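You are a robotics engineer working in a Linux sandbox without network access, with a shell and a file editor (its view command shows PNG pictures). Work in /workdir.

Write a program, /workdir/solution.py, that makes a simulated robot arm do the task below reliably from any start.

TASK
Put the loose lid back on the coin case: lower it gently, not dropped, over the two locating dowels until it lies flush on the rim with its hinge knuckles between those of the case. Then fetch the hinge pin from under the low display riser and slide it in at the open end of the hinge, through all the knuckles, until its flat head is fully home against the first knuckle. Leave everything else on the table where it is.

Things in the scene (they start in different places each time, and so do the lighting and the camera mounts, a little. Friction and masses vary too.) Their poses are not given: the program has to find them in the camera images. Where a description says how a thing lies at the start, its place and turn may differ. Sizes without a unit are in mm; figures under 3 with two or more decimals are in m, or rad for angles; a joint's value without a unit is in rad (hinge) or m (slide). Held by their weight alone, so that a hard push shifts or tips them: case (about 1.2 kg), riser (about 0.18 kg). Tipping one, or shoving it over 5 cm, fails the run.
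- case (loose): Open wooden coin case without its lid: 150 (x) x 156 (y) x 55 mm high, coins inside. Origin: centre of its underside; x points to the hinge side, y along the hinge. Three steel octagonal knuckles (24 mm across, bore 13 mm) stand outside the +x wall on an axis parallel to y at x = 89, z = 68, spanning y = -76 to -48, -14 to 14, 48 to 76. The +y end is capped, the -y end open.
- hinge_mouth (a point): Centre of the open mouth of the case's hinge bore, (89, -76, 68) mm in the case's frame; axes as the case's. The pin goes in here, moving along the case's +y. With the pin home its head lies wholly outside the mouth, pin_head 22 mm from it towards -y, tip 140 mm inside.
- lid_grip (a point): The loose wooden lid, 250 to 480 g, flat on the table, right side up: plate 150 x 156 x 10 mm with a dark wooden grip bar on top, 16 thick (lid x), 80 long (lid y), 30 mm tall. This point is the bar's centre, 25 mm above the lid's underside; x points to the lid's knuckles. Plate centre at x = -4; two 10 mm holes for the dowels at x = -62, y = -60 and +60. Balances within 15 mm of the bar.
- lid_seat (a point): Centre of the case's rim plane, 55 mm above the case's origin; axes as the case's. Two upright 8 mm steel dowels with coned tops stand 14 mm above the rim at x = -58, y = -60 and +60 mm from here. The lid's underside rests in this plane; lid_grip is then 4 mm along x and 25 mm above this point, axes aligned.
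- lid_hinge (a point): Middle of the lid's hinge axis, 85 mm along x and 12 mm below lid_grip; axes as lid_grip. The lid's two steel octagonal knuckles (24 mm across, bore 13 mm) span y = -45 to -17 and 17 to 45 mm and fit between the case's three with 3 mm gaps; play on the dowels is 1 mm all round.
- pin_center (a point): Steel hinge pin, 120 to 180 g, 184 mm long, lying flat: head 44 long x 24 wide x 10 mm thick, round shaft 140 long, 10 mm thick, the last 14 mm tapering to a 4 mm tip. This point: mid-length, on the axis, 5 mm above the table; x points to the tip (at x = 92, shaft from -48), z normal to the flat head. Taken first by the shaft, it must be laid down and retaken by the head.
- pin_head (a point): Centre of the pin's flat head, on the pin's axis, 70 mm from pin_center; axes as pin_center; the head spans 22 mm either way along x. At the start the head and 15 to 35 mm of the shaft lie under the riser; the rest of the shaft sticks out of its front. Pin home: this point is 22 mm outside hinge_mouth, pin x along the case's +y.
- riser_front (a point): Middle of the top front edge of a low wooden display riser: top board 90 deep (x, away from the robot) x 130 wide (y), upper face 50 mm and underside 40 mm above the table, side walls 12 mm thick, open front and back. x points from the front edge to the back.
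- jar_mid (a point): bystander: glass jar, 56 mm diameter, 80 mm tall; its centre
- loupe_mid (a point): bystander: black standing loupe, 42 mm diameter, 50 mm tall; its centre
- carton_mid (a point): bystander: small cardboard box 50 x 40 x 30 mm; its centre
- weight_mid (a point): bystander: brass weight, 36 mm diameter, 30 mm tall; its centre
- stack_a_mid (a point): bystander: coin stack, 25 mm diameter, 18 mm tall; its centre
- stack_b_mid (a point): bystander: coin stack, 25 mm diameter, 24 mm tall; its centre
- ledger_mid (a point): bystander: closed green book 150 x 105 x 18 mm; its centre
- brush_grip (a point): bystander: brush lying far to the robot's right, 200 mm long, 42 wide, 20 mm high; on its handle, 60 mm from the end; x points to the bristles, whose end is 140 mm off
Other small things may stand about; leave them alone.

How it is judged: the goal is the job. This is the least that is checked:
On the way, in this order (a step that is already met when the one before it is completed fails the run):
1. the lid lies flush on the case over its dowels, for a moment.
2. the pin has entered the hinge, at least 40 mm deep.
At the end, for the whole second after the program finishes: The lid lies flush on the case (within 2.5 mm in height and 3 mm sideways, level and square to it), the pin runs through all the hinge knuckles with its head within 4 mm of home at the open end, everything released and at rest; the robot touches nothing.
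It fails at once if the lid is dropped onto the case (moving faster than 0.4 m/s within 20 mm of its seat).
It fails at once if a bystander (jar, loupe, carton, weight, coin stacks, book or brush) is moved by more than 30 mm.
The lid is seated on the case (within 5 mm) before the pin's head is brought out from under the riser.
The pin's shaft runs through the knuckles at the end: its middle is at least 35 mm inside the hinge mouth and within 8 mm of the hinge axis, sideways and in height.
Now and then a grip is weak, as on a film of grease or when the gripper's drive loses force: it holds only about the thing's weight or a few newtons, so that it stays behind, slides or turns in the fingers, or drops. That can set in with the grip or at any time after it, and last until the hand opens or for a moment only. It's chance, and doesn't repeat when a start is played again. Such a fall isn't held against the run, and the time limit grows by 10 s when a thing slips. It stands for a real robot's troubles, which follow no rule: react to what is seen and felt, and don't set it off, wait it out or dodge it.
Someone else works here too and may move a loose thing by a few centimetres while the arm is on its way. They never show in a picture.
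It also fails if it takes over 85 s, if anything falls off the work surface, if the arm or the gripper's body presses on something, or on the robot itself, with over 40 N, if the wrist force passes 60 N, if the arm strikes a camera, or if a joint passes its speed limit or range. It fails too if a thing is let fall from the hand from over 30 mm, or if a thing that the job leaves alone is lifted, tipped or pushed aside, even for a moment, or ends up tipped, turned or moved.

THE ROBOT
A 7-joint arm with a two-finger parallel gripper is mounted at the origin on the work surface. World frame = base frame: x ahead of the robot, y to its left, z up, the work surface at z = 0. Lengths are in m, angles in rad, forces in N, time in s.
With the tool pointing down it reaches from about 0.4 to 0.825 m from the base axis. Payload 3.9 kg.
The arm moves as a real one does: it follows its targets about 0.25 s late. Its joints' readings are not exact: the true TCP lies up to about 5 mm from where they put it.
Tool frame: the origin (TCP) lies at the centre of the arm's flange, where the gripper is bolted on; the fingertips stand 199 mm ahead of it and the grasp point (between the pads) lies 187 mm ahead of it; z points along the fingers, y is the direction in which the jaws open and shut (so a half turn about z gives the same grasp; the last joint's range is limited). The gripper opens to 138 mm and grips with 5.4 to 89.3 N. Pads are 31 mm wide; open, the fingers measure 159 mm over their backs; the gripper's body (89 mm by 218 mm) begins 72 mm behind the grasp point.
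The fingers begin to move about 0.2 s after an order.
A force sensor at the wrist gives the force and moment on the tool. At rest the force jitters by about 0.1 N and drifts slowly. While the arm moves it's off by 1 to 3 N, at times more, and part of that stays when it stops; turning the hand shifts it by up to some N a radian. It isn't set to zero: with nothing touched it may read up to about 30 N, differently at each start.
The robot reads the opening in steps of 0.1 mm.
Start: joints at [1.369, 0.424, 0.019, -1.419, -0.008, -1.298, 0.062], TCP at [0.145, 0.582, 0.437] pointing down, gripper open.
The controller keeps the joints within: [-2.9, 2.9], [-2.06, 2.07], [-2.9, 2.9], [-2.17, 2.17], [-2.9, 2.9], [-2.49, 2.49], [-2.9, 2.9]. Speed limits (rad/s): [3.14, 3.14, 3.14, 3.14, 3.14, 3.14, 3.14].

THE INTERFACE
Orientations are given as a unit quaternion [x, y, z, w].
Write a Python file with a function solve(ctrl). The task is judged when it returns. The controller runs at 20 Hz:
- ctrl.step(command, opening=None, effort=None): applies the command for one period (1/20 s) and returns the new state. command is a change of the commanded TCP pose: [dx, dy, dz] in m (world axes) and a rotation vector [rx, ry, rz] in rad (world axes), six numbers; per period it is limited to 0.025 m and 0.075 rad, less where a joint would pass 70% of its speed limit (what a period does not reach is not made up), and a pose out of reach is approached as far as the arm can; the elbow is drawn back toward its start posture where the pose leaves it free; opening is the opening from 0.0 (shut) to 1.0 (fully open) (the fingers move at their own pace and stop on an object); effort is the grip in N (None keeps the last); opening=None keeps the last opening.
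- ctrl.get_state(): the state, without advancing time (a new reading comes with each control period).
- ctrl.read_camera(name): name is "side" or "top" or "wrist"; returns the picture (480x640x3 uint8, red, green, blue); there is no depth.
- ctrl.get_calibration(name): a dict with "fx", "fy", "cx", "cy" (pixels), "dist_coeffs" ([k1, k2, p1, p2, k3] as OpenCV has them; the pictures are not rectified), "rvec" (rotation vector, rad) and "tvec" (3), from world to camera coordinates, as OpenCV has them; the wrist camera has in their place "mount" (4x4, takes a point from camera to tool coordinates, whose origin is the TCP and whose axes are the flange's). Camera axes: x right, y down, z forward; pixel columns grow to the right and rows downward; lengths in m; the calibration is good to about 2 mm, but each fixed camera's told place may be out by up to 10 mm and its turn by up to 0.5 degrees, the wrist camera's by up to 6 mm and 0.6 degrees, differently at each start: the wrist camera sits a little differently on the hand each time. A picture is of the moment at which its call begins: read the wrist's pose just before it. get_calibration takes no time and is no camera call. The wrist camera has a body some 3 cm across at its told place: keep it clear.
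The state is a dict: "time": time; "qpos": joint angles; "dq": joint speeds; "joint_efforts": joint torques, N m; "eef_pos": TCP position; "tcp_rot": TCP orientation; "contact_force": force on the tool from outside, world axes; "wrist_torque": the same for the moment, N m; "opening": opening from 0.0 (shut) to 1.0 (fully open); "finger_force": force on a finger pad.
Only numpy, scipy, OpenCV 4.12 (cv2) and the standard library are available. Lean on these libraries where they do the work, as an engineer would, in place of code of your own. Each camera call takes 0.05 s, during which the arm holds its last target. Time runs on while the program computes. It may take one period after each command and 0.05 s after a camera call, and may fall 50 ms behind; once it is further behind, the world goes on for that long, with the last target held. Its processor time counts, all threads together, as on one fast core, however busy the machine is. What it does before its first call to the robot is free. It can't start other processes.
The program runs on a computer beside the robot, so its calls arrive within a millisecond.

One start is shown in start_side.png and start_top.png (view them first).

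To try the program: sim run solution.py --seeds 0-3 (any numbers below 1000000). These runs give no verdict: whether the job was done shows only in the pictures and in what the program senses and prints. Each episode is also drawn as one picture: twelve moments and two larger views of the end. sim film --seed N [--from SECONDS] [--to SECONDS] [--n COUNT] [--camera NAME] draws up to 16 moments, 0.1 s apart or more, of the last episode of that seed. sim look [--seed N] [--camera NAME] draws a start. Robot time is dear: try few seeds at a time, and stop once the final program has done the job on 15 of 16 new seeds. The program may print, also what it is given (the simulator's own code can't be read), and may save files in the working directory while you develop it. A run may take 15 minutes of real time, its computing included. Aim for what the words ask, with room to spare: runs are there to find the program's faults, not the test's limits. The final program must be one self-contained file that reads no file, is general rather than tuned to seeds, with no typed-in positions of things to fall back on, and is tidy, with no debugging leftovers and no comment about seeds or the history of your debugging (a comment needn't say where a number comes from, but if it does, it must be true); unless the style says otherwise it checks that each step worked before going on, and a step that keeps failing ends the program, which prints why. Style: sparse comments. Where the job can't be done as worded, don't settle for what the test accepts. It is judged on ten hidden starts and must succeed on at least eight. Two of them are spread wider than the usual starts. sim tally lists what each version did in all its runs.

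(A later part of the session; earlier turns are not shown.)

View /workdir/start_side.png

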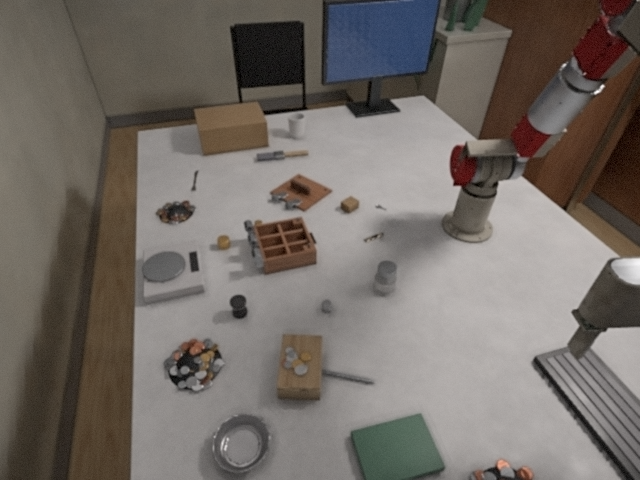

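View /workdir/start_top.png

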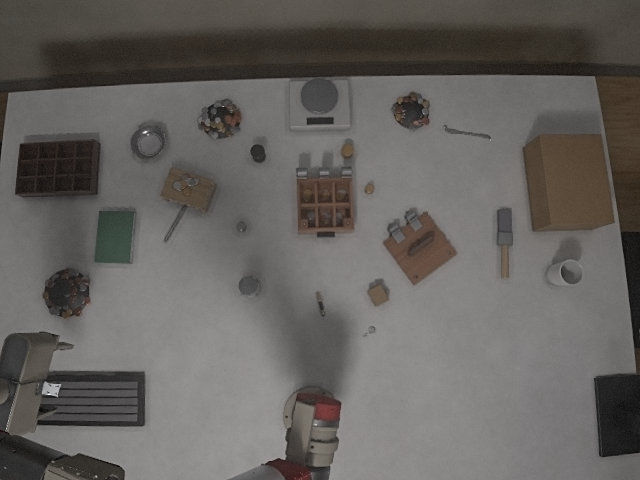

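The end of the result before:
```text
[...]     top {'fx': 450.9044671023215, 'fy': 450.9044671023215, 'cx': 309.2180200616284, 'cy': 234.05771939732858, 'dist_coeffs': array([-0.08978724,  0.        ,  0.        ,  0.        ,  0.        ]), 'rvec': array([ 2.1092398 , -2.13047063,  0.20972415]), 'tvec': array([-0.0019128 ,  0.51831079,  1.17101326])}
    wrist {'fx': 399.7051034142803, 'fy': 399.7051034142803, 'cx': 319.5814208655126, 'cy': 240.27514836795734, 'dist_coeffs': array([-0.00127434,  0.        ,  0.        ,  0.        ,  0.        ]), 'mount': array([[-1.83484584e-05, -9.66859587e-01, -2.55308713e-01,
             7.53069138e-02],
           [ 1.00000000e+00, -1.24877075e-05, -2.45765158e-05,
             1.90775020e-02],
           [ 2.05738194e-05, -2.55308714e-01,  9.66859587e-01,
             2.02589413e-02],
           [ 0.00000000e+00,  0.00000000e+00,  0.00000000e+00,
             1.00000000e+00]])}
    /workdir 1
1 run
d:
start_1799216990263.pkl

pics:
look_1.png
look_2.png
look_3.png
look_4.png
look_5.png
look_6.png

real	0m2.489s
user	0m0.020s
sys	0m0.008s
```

```bash
cd /workdir; for s in $(seq 4 27); do sim look --seed $s --camera top >/dev/null; done; python3 -c "
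import cv2,numpy as np
im=[cv2.imread(f'pics/look_{i}.png')[90:370,70:570] for i in range(7,31)]
cv2.imwrite('m.png',np.vstack([np.hstack(im[i:i+4]) for i in range(0,24,4)]))"
```

View /workdir/m.png

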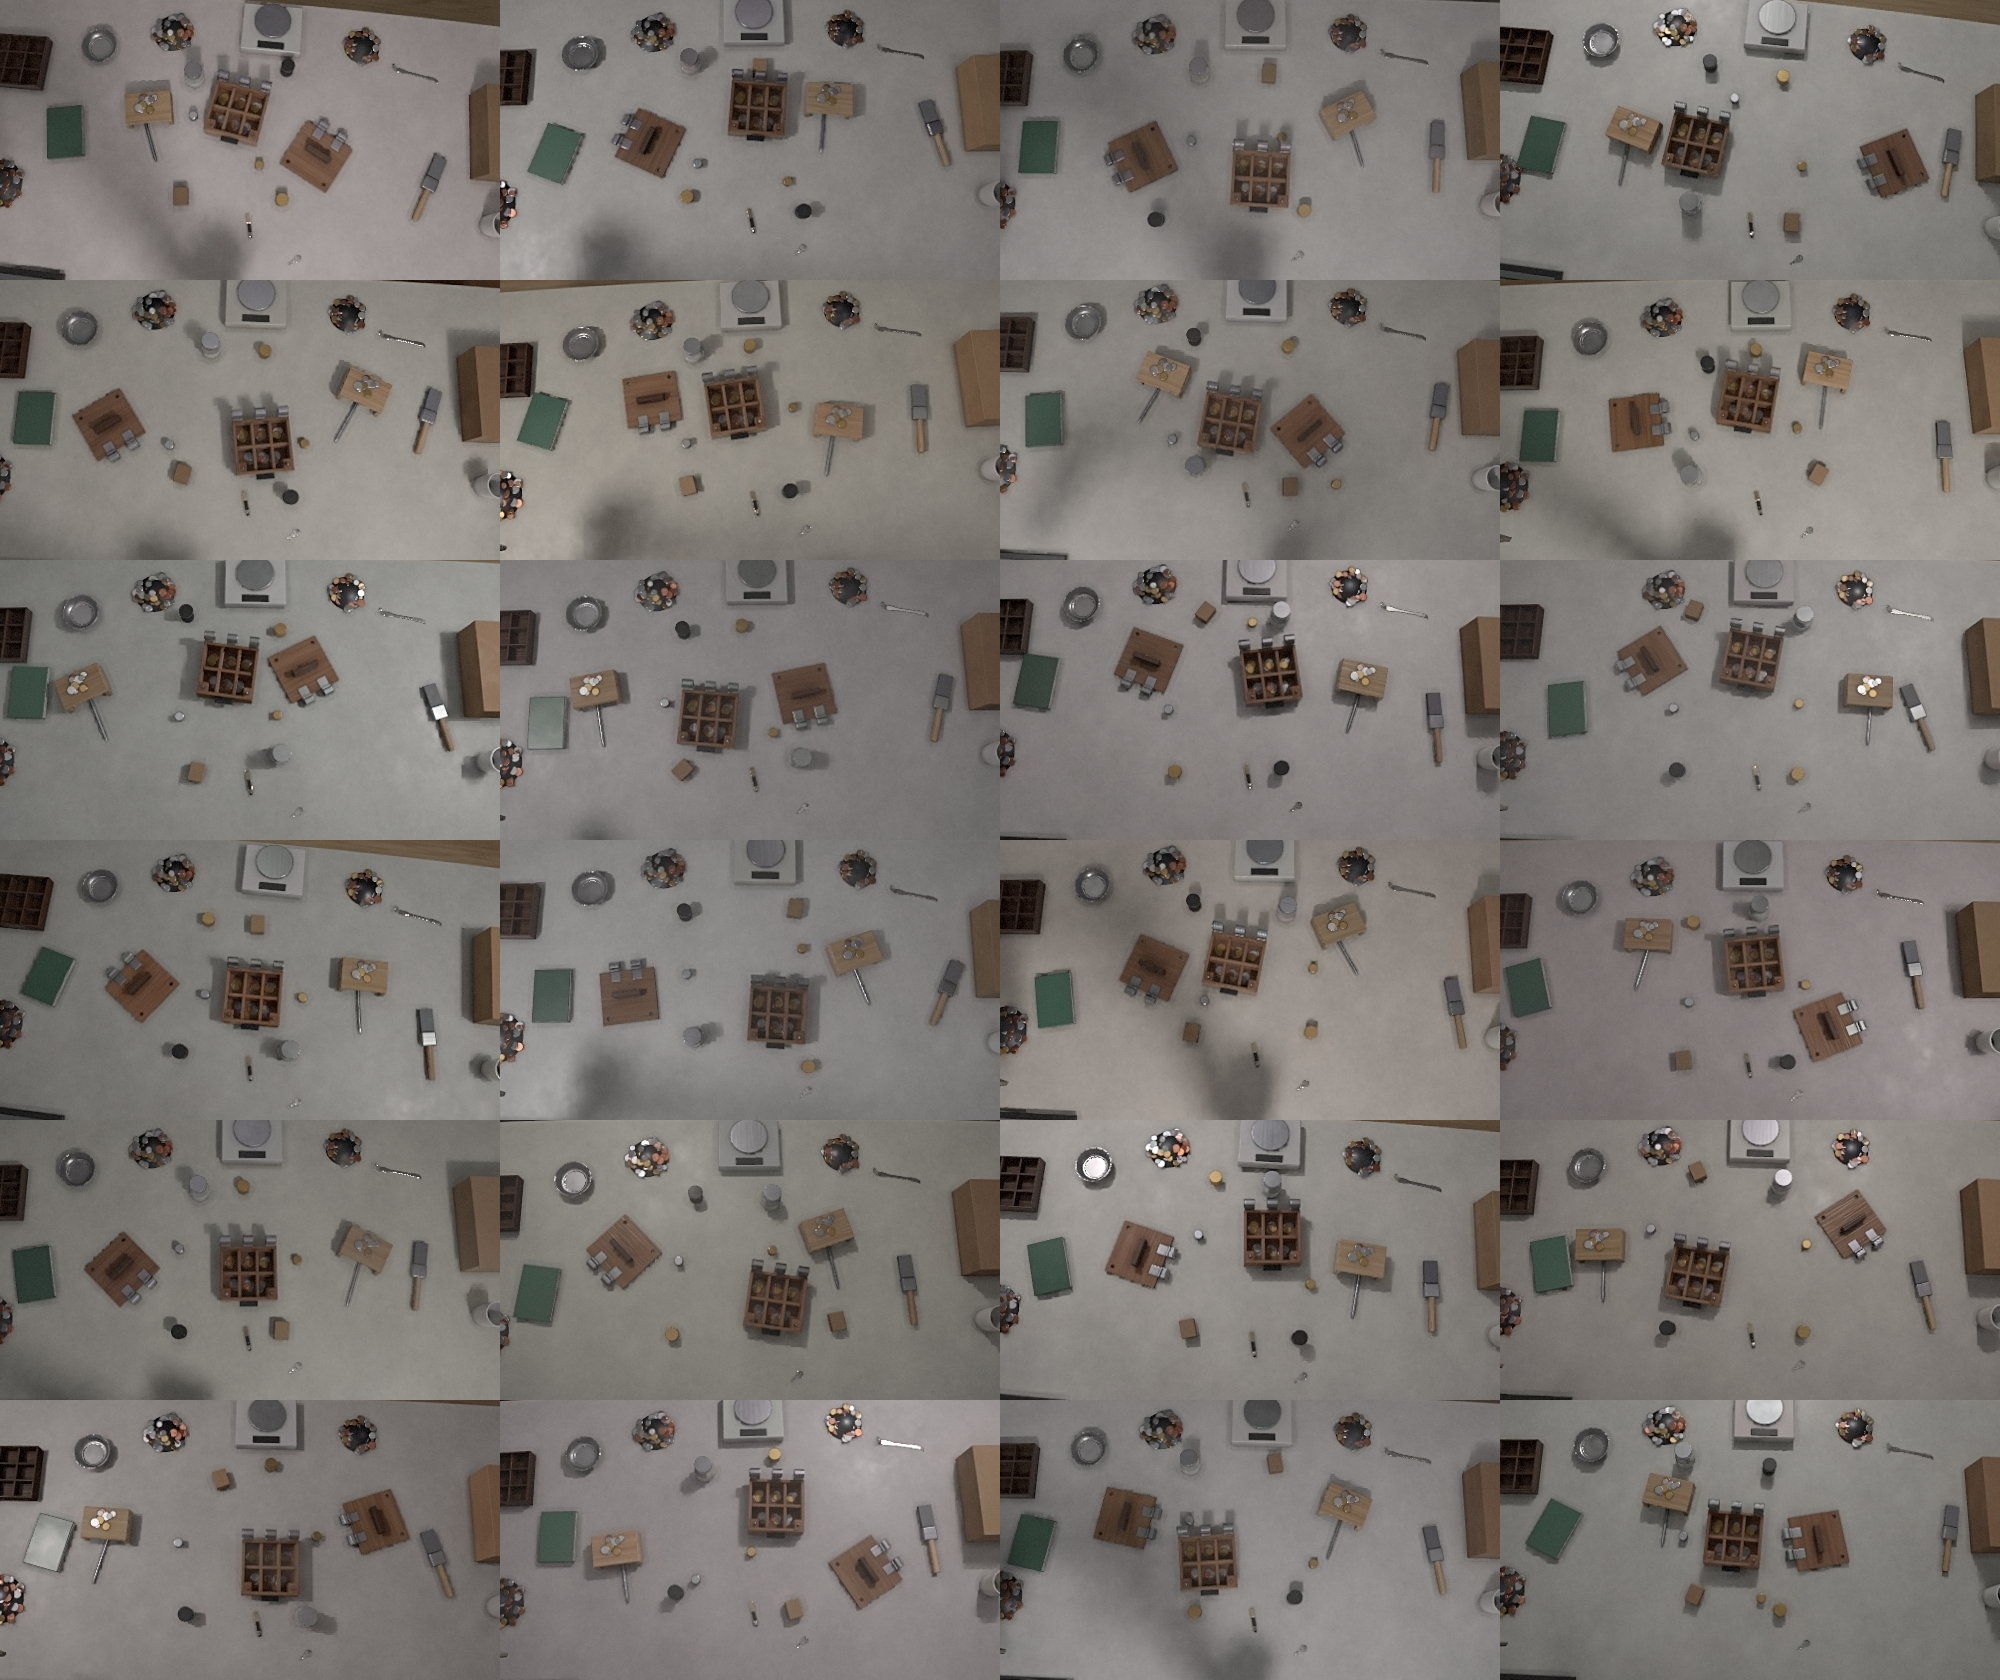

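```bash
cd /workdir; cat > px.py <<'E'
import pickle,glob,numpy as np,cv2
d=pickle.load(open(sorted(glob.glob('d/start_*'))[0],'rb'))
c,im=d['top']
K=np.array([[c['fx'],0,c['cx']],[0,c['fy'],c['cy']],[0,0,1]])
Rm=cv2.Rodrigues(c['rvec'])[0];C=-Rm.T@c['tvec'];print(C)
cs=d['side'][0];print(-cv2.Rodrigues(cs['rvec'])[0].T@cs['tvec'])
for n,u,v,z in [('case',330,221,.055),('lid',441,242,.01),('riser',221,199,.05),('tip',189,249,.005),('sh',208,215,.005),('free',280,280,0)]:
    p=cv2.undistortPoints(np.array([[[u,v]]],float),K,c['dist_coeffs'])[0,0]
    r=Rm.T@[*p,1];print(n,C+r*(z-C[2])/r[2])
E
python3 px.py
```

```text
[ 0.28146092 -0.00329447  1.24927606]
[0.74883673 0.80889246 0.82947111]
case [ 0.55301312 -0.06390261  0.055     ]
lid [ 0.49985258 -0.37791949  0.01      ]
riser [0.61959079 0.23572033 0.05      ]
tip [0.48781625 0.3312246  0.005     ]
sh [0.58550284 0.28058458 0.005     ]
free [0.39929007 0.07503251 0.        ]
```

```bash
cd /workdir; cat > p1.py <<'E'
import numpy as np, cv2, pickle, time
from scipy.spatial.transform import Rotation as Rot
def down(yaw): return Rot.from_euler('z',yaw)*Rot.from_euler('x',np.pi)
class A:
    def __init__(s,c):
        s.c=c; s.s=c.get_state(); s.p=s.s['eef_pos'].copy(); s.R=Rot.from_quat(s.s['tcp_rot']); s.log=[]; s.shots=[]
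        m=s.R.as_matrix(); s.yaw=np.arctan2(m[1,0],m[0,0])
    def step(s,p,R,**k):
        s.s=s.c.step(np.r_[p-s.p,(R*s.R.inv()).as_rotvec()],**k); s.p=p.copy(); s.R=R
        s.log.append((s.s,p.copy(),R.as_quat()))
    def wait(s,n,**k):
        for _ in range(n): s.step(s.p,s.R,**k)
    def move(s,p,yaw,v=.3,w=.9):
        p=np.array(p,float); p0=s.p.copy(); y0=s.yaw; e=(s.R*down(y0).inv()).as_rotvec()
        n=int(20*1.5*max(np.linalg.norm(p-p0)/v,abs(yaw-y0)/w,.3))+1
        for i in range(1,n+1):
            t=i/n; t=t*t*(3-2*t)
            s.step(p0+(p-p0)*t,Rot.from_rotvec(e*(1-t))*down(y0+(yaw-y0)*t))
        s.yaw=yaw
    def shot(s,tag):
        st=s.c.get_state(); s.shots.append((tag,st,s.c.read_camera('wrist')))
        print(tag,round(st['time'],2),np.round((st['eef_pos']-s.p)*1e3,2),np.round((Rot.from_quat(st['tcp_rot'])*s.R.inv()).as_rotvec()*1e3,1),np.round(st['qpos'],2),np.round(st['contact_force'],1))
def solve(ctrl):
    a=A(ctrl); cal={n:ctrl.get_calibration(n) for n in ('side','top','wrist')}
    top=ctrl.read_camera('top')
    def v(tag,p,yaw):
        a.move(p,yaw); a.wait(14); a.shot(tag)
    v('pin0',[.55,.29,.36],-.5)
    v('pin1',[.56,.29,.28],-.5)
    v('case0',[.553,-.08,.40],np.pi/2-.15)
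    v('case1',[.553,-.07,.40],0)
    v('case2',[.553,-.05,.40],-np.pi/2-.15)
    v('case3',[.56,-.0,.33],-np.pi/2-.15)
    v('lid0',[.50,-.36,.36],-np.pi/2-.25)
    v('lid1',[.50,-.378,.28],-np.pi/2-.25)
    a.move([.5,-.378,.36],-1.5)
    a.wait(20,opening=.4); a.shot('o.4')
    a.wait(20,opening=.17); a.shot('o.17')
    a.wait(20,opening=0); a.shot('o0')
    v('free',[.42,.08,.34],0)
    a.move([.42,.08,.215],0); a.wait(15); a.shot('low')
    f0=a.s['contact_force'].copy()
    for i in range(100):
        a.step(a.p-[0,0,.0003],a.R)
        f=a.s['contact_force']-f0
        if i%3==0 or f[2]>1: print(round(a.p[2]*1e3,2),round(a.s['eef_pos'][2]*1e3,2),np.round(f,2))
        if f[2]>6: break
    for i in range(12):
        a.wait(1); print(round(a.p[2]*1e3,2),round(a.s['eef_pos'][2]*1e3,2),np.round(a.s['contact_force']-f0,2))
    a.shot('touch')
    a.move([.42,.08,.25],0)
    pickle.dump(dict(cal=cal,top=top,log=a.log,shots=a.shots),open('d/p1.pkl','wb'))
E
time sim run p1.py --seeds 0; python3 -c "
import pickle,cv2,numpy as np
d=pickle.load(open('d/p1.pkl','rb'));im=[s[2][...,::-1] for s in d['shots']]
cv2.imwrite('m.png',np.vstack([np.hstack(im[i:i+3]) for i in range(0,12,3)]))"
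```

View /workdir/m.png

```text
seed 0: ran (35.85 s)
  peaks (forces smoothed over 0.04 s; joint_speed as a share of its limit): {'wrist_N': 18.67, 'joint_speed': 0.37}
  printed:
    pin0 3.8 [ 4.24 -1.6   5.09] [-9.7 -3.5  0.5] [ 0.68  0.57 -0.23 -1.41  0.12 -1.18  0.94] [  8.5  11.  -23.2]
    pin1 5.05 [ 2.76 -3.26  6.35] [-8.8 -3.7 -0.6] [ 0.61  0.63 -0.13 -1.5   0.08 -1.02  0.96] [  8.3  11.1 -23.4]
    case0 9.05 [ 2.   -3.03  8.18] [ 6.2 -9.6  0.1] [-0.17  0.36  0.1  -1.6  -0.03 -1.18 -1.48] [  6.5  13.5 -23.4]
    case1 12.2 [ 4.48 -3.18  5.49] [-5.6 -6.6 -0.7] [ 0.02  0.4  -0.13 -1.56  0.05 -1.18 -0.12] [  9.   11.9 -23.3]
    case2 15.85 [ 4.01 -3.03  5.04] [-7.4  9.2 -0.3] [ 0.13  0.42 -0.23 -1.54  0.09 -1.2   1.61] [  6.5  10.2 -23.4]
    case3 17.1 [ 2.76 -3.48  6.5 ] [-7.   6.5 -0.5] [ 0.15  0.46 -0.14 -1.64  0.07 -1.05  1.72] [  6.9  10.1 -22.8]
    lid0 19.7 [ 3.2  -2.85  5.78] [-5.6  8.   0.9] [-0.51  0.53 -0.1  -1.45  0.04 -1.17  1.21] [  6.5  10.4 -23.3]
    lid1 20.95 [ 3.65 -2.1   6.79] [-6.4  6.4  2.1] [-0.56  0.62 -0.06 -1.51  0.03 -1.01  1.2 ] [  6.1  10.1 -23.4]
    o.4 22.55 [ 2.81 -3.04  6.29] [-8.   5.   0.3] [-0.62  0.53  0.03 -1.44 -0.03 -1.17  0.92] [  7.   10.4 -23.6]
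    o.17 23.6 [ 2.67 -3.08  6.67] [-8.4  4.6 -0.3] [-0.61  0.53  0.03 -1.44 -0.03 -1.17  0.92] [  7.   10.3 -23.4]
    o0 24.65 [ 2.61 -3.09  6.87] [-8.6  4.3 -0.4] [-0.61  0.53  0.03 -1.44 -0.02 -1.17  0.92] [  6.9  10.2 -23.3]
    free 27.9 [ 0.54 -3.97  5.12] [-8.1 -1.1 -0.4] [ 0.09  0.17  0.2  -2.03 -0.05 -0.95  0.31] [  8.4  11.9 -23.3]
    low 29.35 [ 2.67 -3.13  6.63] [-5.4 -7.9 -0.4] [ 0.23  0.39  0.03 -2.14 -0.03 -0.61  0.29] [  8.7  12.1 -22.9]
    214.7 221.34 [-0.03 -0.05 -0.43]
    213.8 220.84 [-0.44  0.13 -0.84]
    212.9 220.01 [ 0.08  0.45 -0.45]
    212.0 219.02 [ 0.04  0.47 -0.78]
    211.1 218.0 [ 0.2   0.11 -0.43]
    210.2 217.64 [ 0.14  0.08 -0.22]
    209.3 216.95 [ 0.25  0.16 -0.64]
    208.4 216.15 [ 0.33  0.15 -0.41]
    207.5 215.3 [ 0.05  0.04 -0.37]
    206.6 214.41 [ 0.    0.15 -0.11]
    205.7 213.52 [-0.2  -0.06  0.34]
    204.8 212.63 [-0.09 -0.11  0.11]
    203.9 211.73 [ 0.39  0.07 -0.54]
    203.0 210.83 [ 0.1  -0.08 -0.24]
    202.1 209.93 [ 0.04  0.01 -0.11]
    201.2 209.03 [ 0.06  0.11 -0.2 ]
    200.3 208.13 [ 0.06  0.33 -0.09]
    199.4 207.23 [ 0.16  0.08 -0.26]
    198.5 206.33 [0.06 0.01 0.01]
    197.6 205.43 [ 0.26  0.03 -0.25]
    196.7 204.54 [-0.06  0.22 -0.33]
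    195.8 203.65 [-0.09 -0.33 -0.18]
    194.9 202.76 [ 0.08 -0.04  0.25]
    194.0 201.88 [-0.34 -0.08  0.05]
    193.1 201.0 [-0.3   0.13  0.14]
    192.2 200.13 [0.02 0.13 0.1 ]
    191.3 199.43 [0.22 0.22 2.57]
    191.0 199.36 [-0.64  0.48  7.18]
    191.0 199.34 [-1.18  0.39  9.77]
    191.0 199.31 [-1.48  0.26 12.94]
    191.0 199.3 [-1.77  0.11 14.59]
    191.0 199.28 [-1.83  0.02 15.82]
    191.0 199.27 [-1.98  0.13 16.81]
    191.0 199.28 [-2.    0.11 17.43]
    191.0 199.27 [-2.03  0.03 17.76]
    191.0 199.27 [-1.97  0.09 18.12]
    191.0 199.26 [-2.05  0.03 18.37]
    191.0 199.26 [-1.94  0.04 18.6 ]
    191.0 199.27 [-1.99  0.08 18.8 ]
    191.0 199.26 [-1.83  0.02 18.94]
    touch 34.0 [ 2.81 -2.97  8.26] [-5.7 -9.   0.8] [ 0.33  0.45 -0.09 -2.13  0.06 -0.55  0.2 ] [ 6.9 12.1 -3.9]
seed 0 drawn, picture: /workdir/pics/film_2_0.png
1 run

real	0m26.310s
user	0m0.023s
sys	0m0.007s
```

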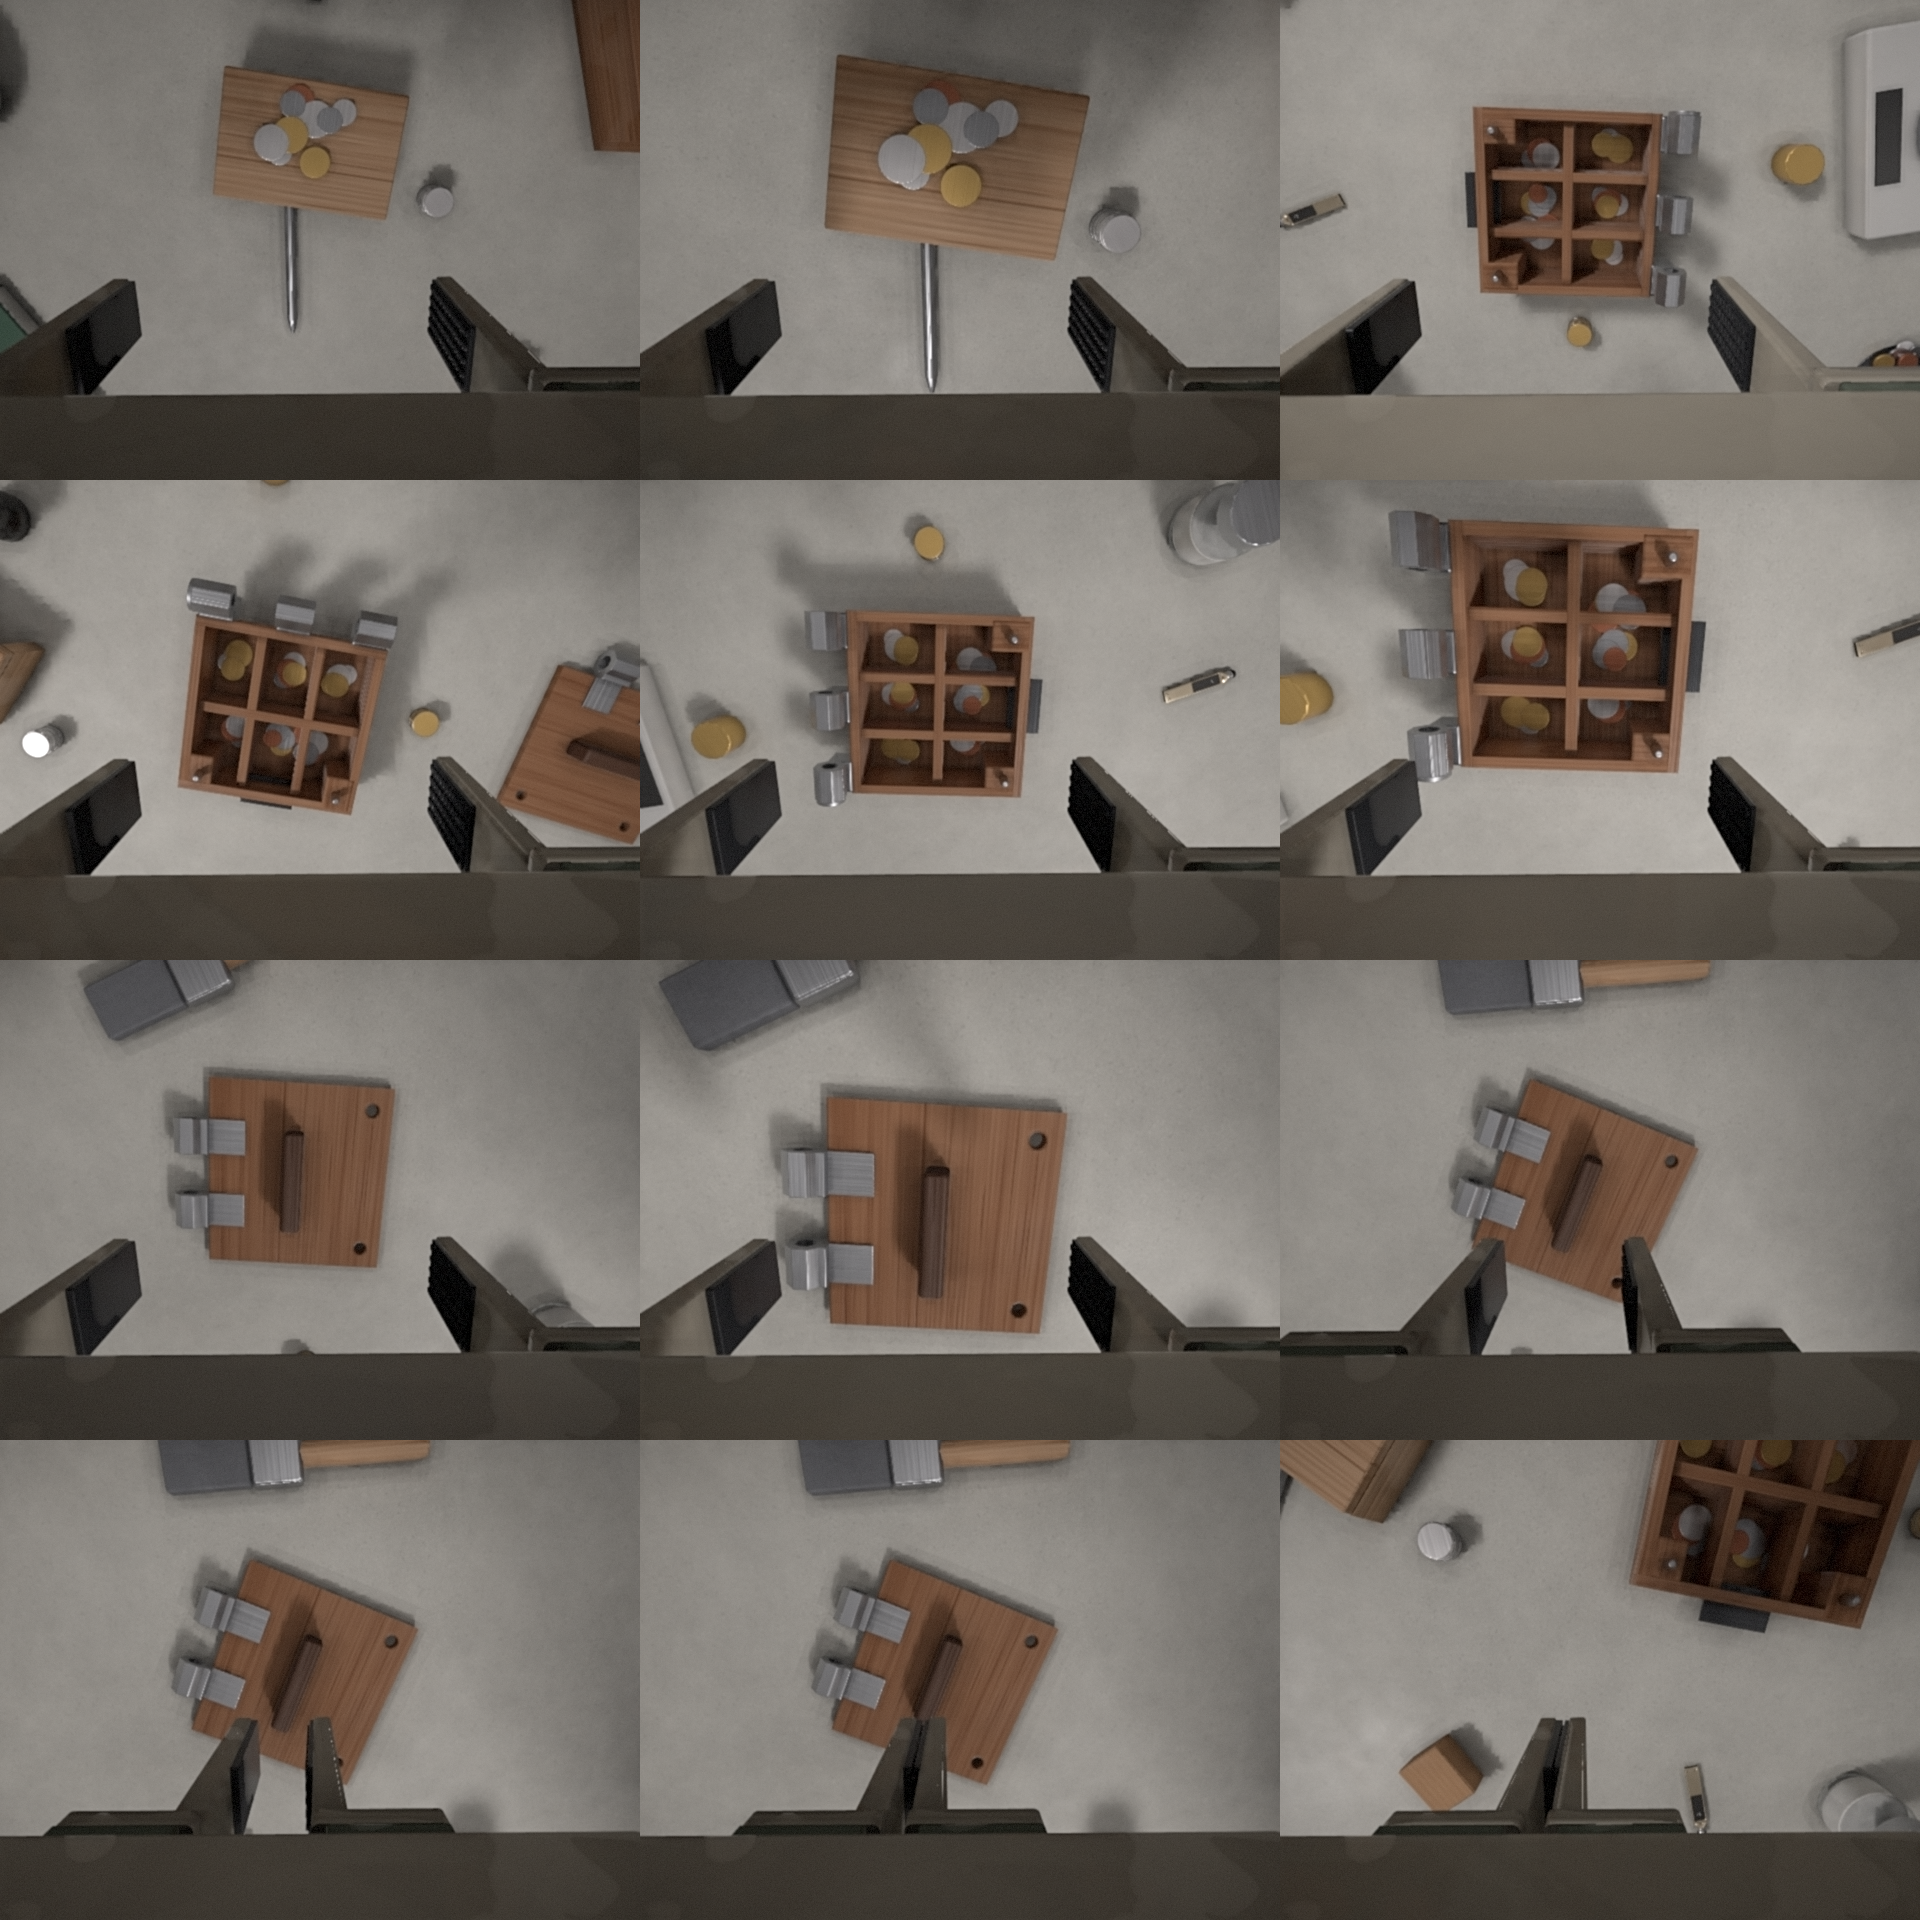

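```bash
cd /workdir; python3 -c "
import pickle,cv2,numpy as np
from scipy.spatial.transform import Rotation as Rot
np.set_printoptions(linewidth=200,suppress=True)
d=pickle.load(open('d/p1.pkl','rb'))
L=d['log']
for i in list(range(0,12))+list(range(50,100,2))+list(range(160,184)):
    s,p,q=L[i];print(round(s['time'],2),np.round(p*1e3,1),np.round((s['eef_pos']-p)*1e3,2),np.round((Rot.from_quat(s['tcp_rot'])*Rot.from_quat(q).inv()).as_rotvec()*1e3,1),np.round(s['contact_force'],1),np.round(s['wrist_torque'],2))
print([ (round(s['time'],2),round(s['opening'],3),round(s['finger_force'],1)) for s,p,q in L if 21.4<s['time']<24.7])
im=[s[2][...,::-1] for s in d['shots']]
a=cv2.resize(im[5][20:320,80:460],None,fx=3,fy=3,interpolation=cv2.INTER_CUBIC)
b=cv2.resize(im[7][100:400,100:480],None,fx=3,fy=3,interpolation=cv2.INTER_CUBIC)
c=cv2.resize(im[3][60:360,130:510],None,fx=3,fy=3,interpolation=cv2.INTER_CUBIC)
e=cv2.resize(im[1][150:450,100:480],None,fx=3,fy=3,interpolation=cv2.INTER_CUBIC)
cv2.imwrite('m.png',np.vstack([np.hstack([a,b]),np.hstack([c,e])]))"
```

View /workdir/m.png

```text
0.1 [142.5 585.2 430.7] [-0.28  0.48  0.18] [ 0.6 -0.   1.4] [  7.2  13.5 -23.5] [ 0.36 -0.45 -0.15]
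0.15 [143.5 584.5 430.6] [-1.23  1.18  0.54] [ 1.  -0.1  5.8] [  7.2  13.8 -22.9] [ 0.37 -0.44 -0.14]
0.2 [145.  583.3 430.3] [-2.78  2.3   0.68] [ 0.7  0.  12.8] [  6.8  13.8 -23.5] [ 0.36 -0.45 -0.16]
0.25 [147.2 581.8 429.9] [-4.98  3.89  1.05] [ 0.8  0.1 22.5] [  7.   13.6 -23.6] [ 0.35 -0.44 -0.16]
0.3 [149.9 579.8 429.5] [-7.63  5.82  1.65] [ 1.  -0.2 34.5] [  6.8  13.6 -23. ] [ 0.36 -0.44 -0.14]
0.35 [153.2 577.4 428.9] [-10.62   7.91   2.24] [ 0.6 -0.9 47. ] [  6.7  14.3 -23.7] [ 0.38 -0.42 -0.15]
0.4 [157.  574.6 428.2] [-13.91  10.05   3.87] [ 1.7 -2.3 59.8] [  6.4  13.7 -23.5] [ 0.36 -0.42 -0.14]
0.45 [161.4 571.5 427.5] [-16.66  12.18   6.43] [ 5.2 -3.6 72.1] [  5.4  14.1 -22.8] [ 0.38 -0.26 -0.15]
0.5 [166.2 568.  426.6] [-17.58  13.58   8.65] [ 8.5 -6.8 81.4] [  6.8  14.9 -22.1] [ 0.44 -0.41 -0.15]
0.55 [171.5 564.2 425.7] [-18.4   14.08   9.66] [ 7.7 -8.1 89.2] [  7.   14.1 -24.1] [ 0.32 -0.42 -0.16]
0.6 [177.2 560.  424.7] [-19.81  14.88  10.18] [ 7.3 -8.2 97.5] [  6.5  13.8 -23.4] [ 0.34 -0.43 -0.14]
0.65 [183.3 555.6 423.7] [-21.63  15.85  10.66] [  6.9  -8.  106.4] [  6.7  15.  -23. ] [ 0.36 -0.4  -0.15]
2.6 [520.7 311.2 365.1] [-31.    15.48  13.5 ] [ -6.3  -3.  136.5] [  8.2  10.6 -23.8] [ 0.2  -0.19 -0.01]
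2.7 [530.8 303.9 363.3] [-26.26  11.45  12.87] [ -5.8  -4.5 117. ] [  8.5  12.4 -24.5] [ 0.17 -0.17  0.  ]
2.8 [538.9 298.  361.9] [-20.62   6.18  12.27] [-6.1 -5.1 93.8] [  9.3  11.1 -24.7] [ 0.19 -0.14  0.  ]
2.9 [545.  293.6 360.9] [-15.8    4.29  11.41] [-7.1 -5.7 74.4] [  8.8  11.5 -23.1] [ 0.28 -0.14  0.01]
3.0 [548.7 290.9 360.2] [-10.67   1.89  10.38] [-8.9 -6.3 53.7] [  8.    9.9 -23. ] [ 0.19 -0.15  0.  ]
3.1 [550. 290. 360.] [-5.31 -0.77  8.74] [-8.4 -5.2 30.8] [  9.4  11.1 -23.2] [ 0.14 -0.18  0.01]
3.2 [550. 290. 360.] [-1.65 -1.38  7.33] [-6.5 -3.7 14.8] [  8.3  11.  -23.6] [ 0.23 -0.13  0.02]
3.3 [550. 290. 360.] [ 0.58 -2.31  6.77] [-7.5 -3.7  6.4] [  8.6  10.9 -23.5] [ 0.22 -0.14  0.03]
3.4 [550. 290. 360.] [ 1.64 -2.4   6.09] [-8.3 -2.9  2.8] [  8.1  11.  -23.1] [ 0.23 -0.13  0.02]
3.5 [550. 290. 360.] [ 2.4  -2.25  5.29] [-9.4 -1.9  1.3] [  8.2  11.6 -23.2] [ 0.23 -0.12  0.02]
3.6 [550. 290. 360.] [ 3.09 -2.02  4.45] [-10.6  -0.8   0.7] [  7.9  11.4 -23.8] [ 0.23 -0.13  0.02]
3.7 [550. 290. 360.] [ 3.73 -1.76  3.75] [-11.4  -0.3   0.5] [  8.2  11.2 -24.1] [ 0.22 -0.14  0.02]
3.8 [550. 290. 360.] [ 4.24 -1.6   5.09] [-9.7 -3.5  0.5] [  8.5  11.  -23.2] [ 0.22 -0.14  0.03]
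3.95 [551.  290.  351.7] [ 2.99 -2.09 15.09] [-7.9 -6.   0.1] [  8.   11.3 -23.3] [ 0.22 -0.09  0.03]
4.05 [553.5 290.  331.8] [ 0.29 -2.51 33.04] [-7.4 -6.5 -0. ] [  8.5  11.4 -22.7] [ 0.23 -0.13  0.03]
4.15 [556.5 290.  308.2] [-2.67 -3.15 51.7 ] [-4.6 -9.6  0. ] [  8.6  10.7 -21.5] [ 0.22 -0.13  0.02]
4.25 [559.  290.  288.3] [-4.08 -2.87 56.56] [-5.8 -6.7  0.4] [  8.6  10.2 -22.5] [ 0.22 -0.11  0.03]
4.35 [560. 290. 280.] [-3.1  -2.18 45.81] [-6.1 -5.   0.1] [  8.6  10.4 -24.6] [ 0.21 -0.13  0.02]
4.45 [560. 290. 280.] [-1.   -2.1  28.99] [-6.7 -4.6  0.1] [  9.   11.6 -25. ] [ 0.2  -0.13  0.04]
4.55 [560. 290. 280.] [ 0.68 -2.44 18.2 ] [-7.2 -4.9  0.5] [  9.1  12.  -24.7] [ 0.22 -0.15  0.03]
4.65 [560. 290. 280.] [ 1.78 -2.94 12.45] [-7.6 -5.   0.9] [  8.6  11.  -24. ] [ 0.2  -0.11  0.01]
4.75 [560. 290. 280.] [ 2.42 -3.34  9.54] [-7.9 -4.9 -0.2] [  8.3  10.7 -23.3] [ 0.2  -0.14  0.02]
4.85 [560. 290. 280.] [ 2.7  -3.5   8.03] [-8.2 -4.7 -0.7] [  8.5  10.8 -23.6] [ 0.2  -0.12  0.03]
4.95 [560. 290. 280.] [ 2.76 -3.38  7.18] [-8.3 -4.4 -0.7] [  8.5  11.4 -23.5] [ 0.22 -0.13  0.02]
5.05 [560. 290. 280.] [ 2.76 -3.26  6.35] [-8.8 -3.7 -0.6] [  8.3  11.1 -23.4] [ 0.21 -0.13  0.04]
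8.2 [553.  -77.7 399.3] [-0.47  7.25 -2.05] [  4.3   2.4 -67.4] [  6.3  14.1 -22.9] [ 0.33 -0.43 -0.15]
8.25 [553.  -79.  399.7] [-0.43  5.55 -1.4 ] [  4.4   2.4 -55.8] [  7.1  13.2 -23.3] [ 0.34 -0.44 -0.14]
8.3 [553.  -79.7 399.9] [-0.42  3.67 -0.7 ] [  4.3   2.5 -44. ] [  7.3  13.3 -23.1] [ 0.33 -0.43 -0.15]
8.35 [553. -80. 400.] [-0.37  1.8   0.03] [  4.3   2.5 -31.5] [  6.4  12.6 -22.8] [ 0.31 -0.43 -0.15]
8.4 [553. -80. 400.] [-0.27  0.33  0.75] [  4.3   2.6 -20.2] [  6.5  13.5 -23.1] [ 0.34 -0.4  -0.15]
8.45 [553. -80. 400.] [ 0.09 -0.49  1.77] [  5.1   2.  -12.5] [  6.1  13.9 -23.2] [ 0.36 -0.41 -0.16]
8.5 [553. -80. 400.] [ 0.64 -1.11  2.99] [ 5.9 -0.2 -7.1] [  7.1  14.3 -23.2] [ 0.38 -0.45 -0.15]
8.55 [553. -80. 400.] [ 1.1  -1.88  4.01] [ 6.2 -2.3 -4.2] [  7.2  14.  -23.5] [ 0.38 -0.44 -0.15]
8.6 [553. -80. 400.] [ 1.33 -2.78  4.84] [ 6.2 -3.7 -3. ] [  7.1  13.4 -23.7] [ 0.35 -0.43 -0.14]
8.65 [553. -80. 400.] [ 1.45 -3.59  5.54] [ 6.2 -4.8 -2.7] [  6.8  13.  -23.7] [ 0.36 -0.42 -0.15]
8.7 [553. -80. 400.] [ 1.55 -4.1   6.09] [ 5.9 -5.7 -2.5] [  6.8  13.2 -23.3] [ 0.32 -0.41 -0.13]
8.75 [553. -80. 400.] [ 1.67 -4.04  6.54] [ 6.1 -6.5 -1.9] [  7.2  14.  -23.4] [ 0.36 -0.42 -0.15]
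8.8 [553. -80. 400.] [ 1.82 -3.8   6.91] [ 6.3 -7.3 -1.2] [  7.2  14.  -23.6] [ 0.36 -0.43 -0.15]
8.85 [553. -80. 400.] [ 1.9  -3.58  7.24] [ 6.3 -7.9 -0.7] [  6.7  14.1 -23.6] [ 0.35 -0.42 -0.15]
8.9 [553. -80. 400.] [ 1.95 -3.42  7.52] [ 6.3 -8.4 -0.4] [  6.9  13.8 -23.5] [ 0.36 -0.42 -0.15]
8.95 [553. -80. 400.] [ 1.98 -3.27  7.76] [ 6.3 -8.8 -0.2] [  6.4  13.7 -23.5] [ 0.36 -0.42 -0.14]
9.0 [553. -80. 400.] [ 1.99 -3.14  7.99] [ 6.2 -9.2 -0. ] [  6.7  13.6 -23.2] [ 0.35 -0.42 -0.14]
9.05 [553. -80. 400.] [ 2.   -3.03  8.18] [ 6.2 -9.6  0.1] [  6.5  13.5 -23.4] [ 0.35 -0.41 -0.15]
9.15 [553. -80. 400.] [ 1.96 -2.93  8.55] [  6.1 -10.2   2. ] [  6.7  13.7 -23.3] [ 0.37 -0.41 -0.14]
9.2 [553.  -79.9 400. ] [ 2.03 -2.95  8.49] [  6.1 -10.    7.2] [  6.7  13.5 -23.1] [ 0.36 -0.4  -0.14]
9.25 [553.  -79.9 400. ] [ 2.12 -3.03  8.07] [ 6.3 -9.2 15.5] [  6.7  13.7 -23.2] [ 0.35 -0.42 -0.14]
9.3 [553.  -79.8 400. ] [ 2.21 -3.11  7.71] [ 6.3 -8.6 26.8] [  6.7  13.6 -23.3] [ 0.35 -0.41 -0.14]
9.35 [553.  -79.7 400. ] [ 2.31 -3.24  7.42] [ 6.3 -8.2 38.8] [  7.3  13.8 -23.3] [ 0.35 -0.42 -0.16]
9.4 [553.  -79.6 400. ] [ 2.39 -3.37  7.16] [ 6.4 -7.8 51. ] [  6.6  13.8 -23.1] [ 0.36 -0.42 -0.14]
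[(21.45, 1.0, 0.0), (21.5, 1.0, 0.0), (21.55, 1.0, 0.0), (21.6, 1.0, 0.0), (21.65, 1.0, 0.0), (21.7, 1.0, 0.0), (21.75, 1.0, 0.0), (21.8, 0.957, 0.0), (21.85, 0.878, 0.0), (21.9, 0.785, 0.0), (21.95, 0.689, 0.0), (22.0, 0.591, 0.0), (22.05, 0.492, 0.0), (22.1, 0.432, 0.0), (22.15, 0.411, 0.0), (22.2, 0.404, 0.0), (22.25, 0.401, 0.0), (22.3, 0.4, 0.0), (22.35, 0.4, 0.0), (22.4, 0.4, 0.0), (22.45, 0.4, 0.0), (22.5, 0.4, 0.0), (22.55, 0.4, 0.0), (22.65, 0.4, 0.0), (22.7, 0.4, 0.0), (22.75, 0.4, 0.0), (22.8, 0.4, 0.0), (22.85, 0.357, 0.0), (22.9, 0.278, 0.0), (22.95, 0.209, 0.0), (23.0, 0.184, 0.0), (23.05, 0.175, 0.0), (23.1, 0.172, 0.0), (23.15, 0.171, 0.0), (23.2, 0.171, 0.0), (23.25, 0.171, 0.0), (23.3, 0.171, 0.0), (23.35, 0.17, 0.0), (23.4, 0.17, 0.0), (23.45, 0.17, 0.0), (23.5, 0.17, 0.0), (23.55, 0.17, 0.0), (23.6, 0.17, 0.0), (23.7, 0.17, 0.0), (23.75, 0.17, 0.0), (23.8, 0.17, 0.0), (23.85, 0.17, 0.0), (23.9, 0.127, 0.0), (23.95, 0.054, 0.0), (24.0, 0.019, 0.0), (24.05, 0.007, 0.0), (24.1, 0.003, 0.0), (24.15, 0.003, 0.0), (24.2, 0.003, 0.0), (24.25, 0.003, 0.0), (24.3, 0.003, 0.0), (24.35, 0.003, 0.0), (24.4, 0.003, 0.0), (24.45, 0.003, 0.0), (24.5, 0.003, 0.0), (24.55, 0.003, 0.0), (24.6, 0.003, 0.0), (24.65, 0.003, 0.0)]
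```

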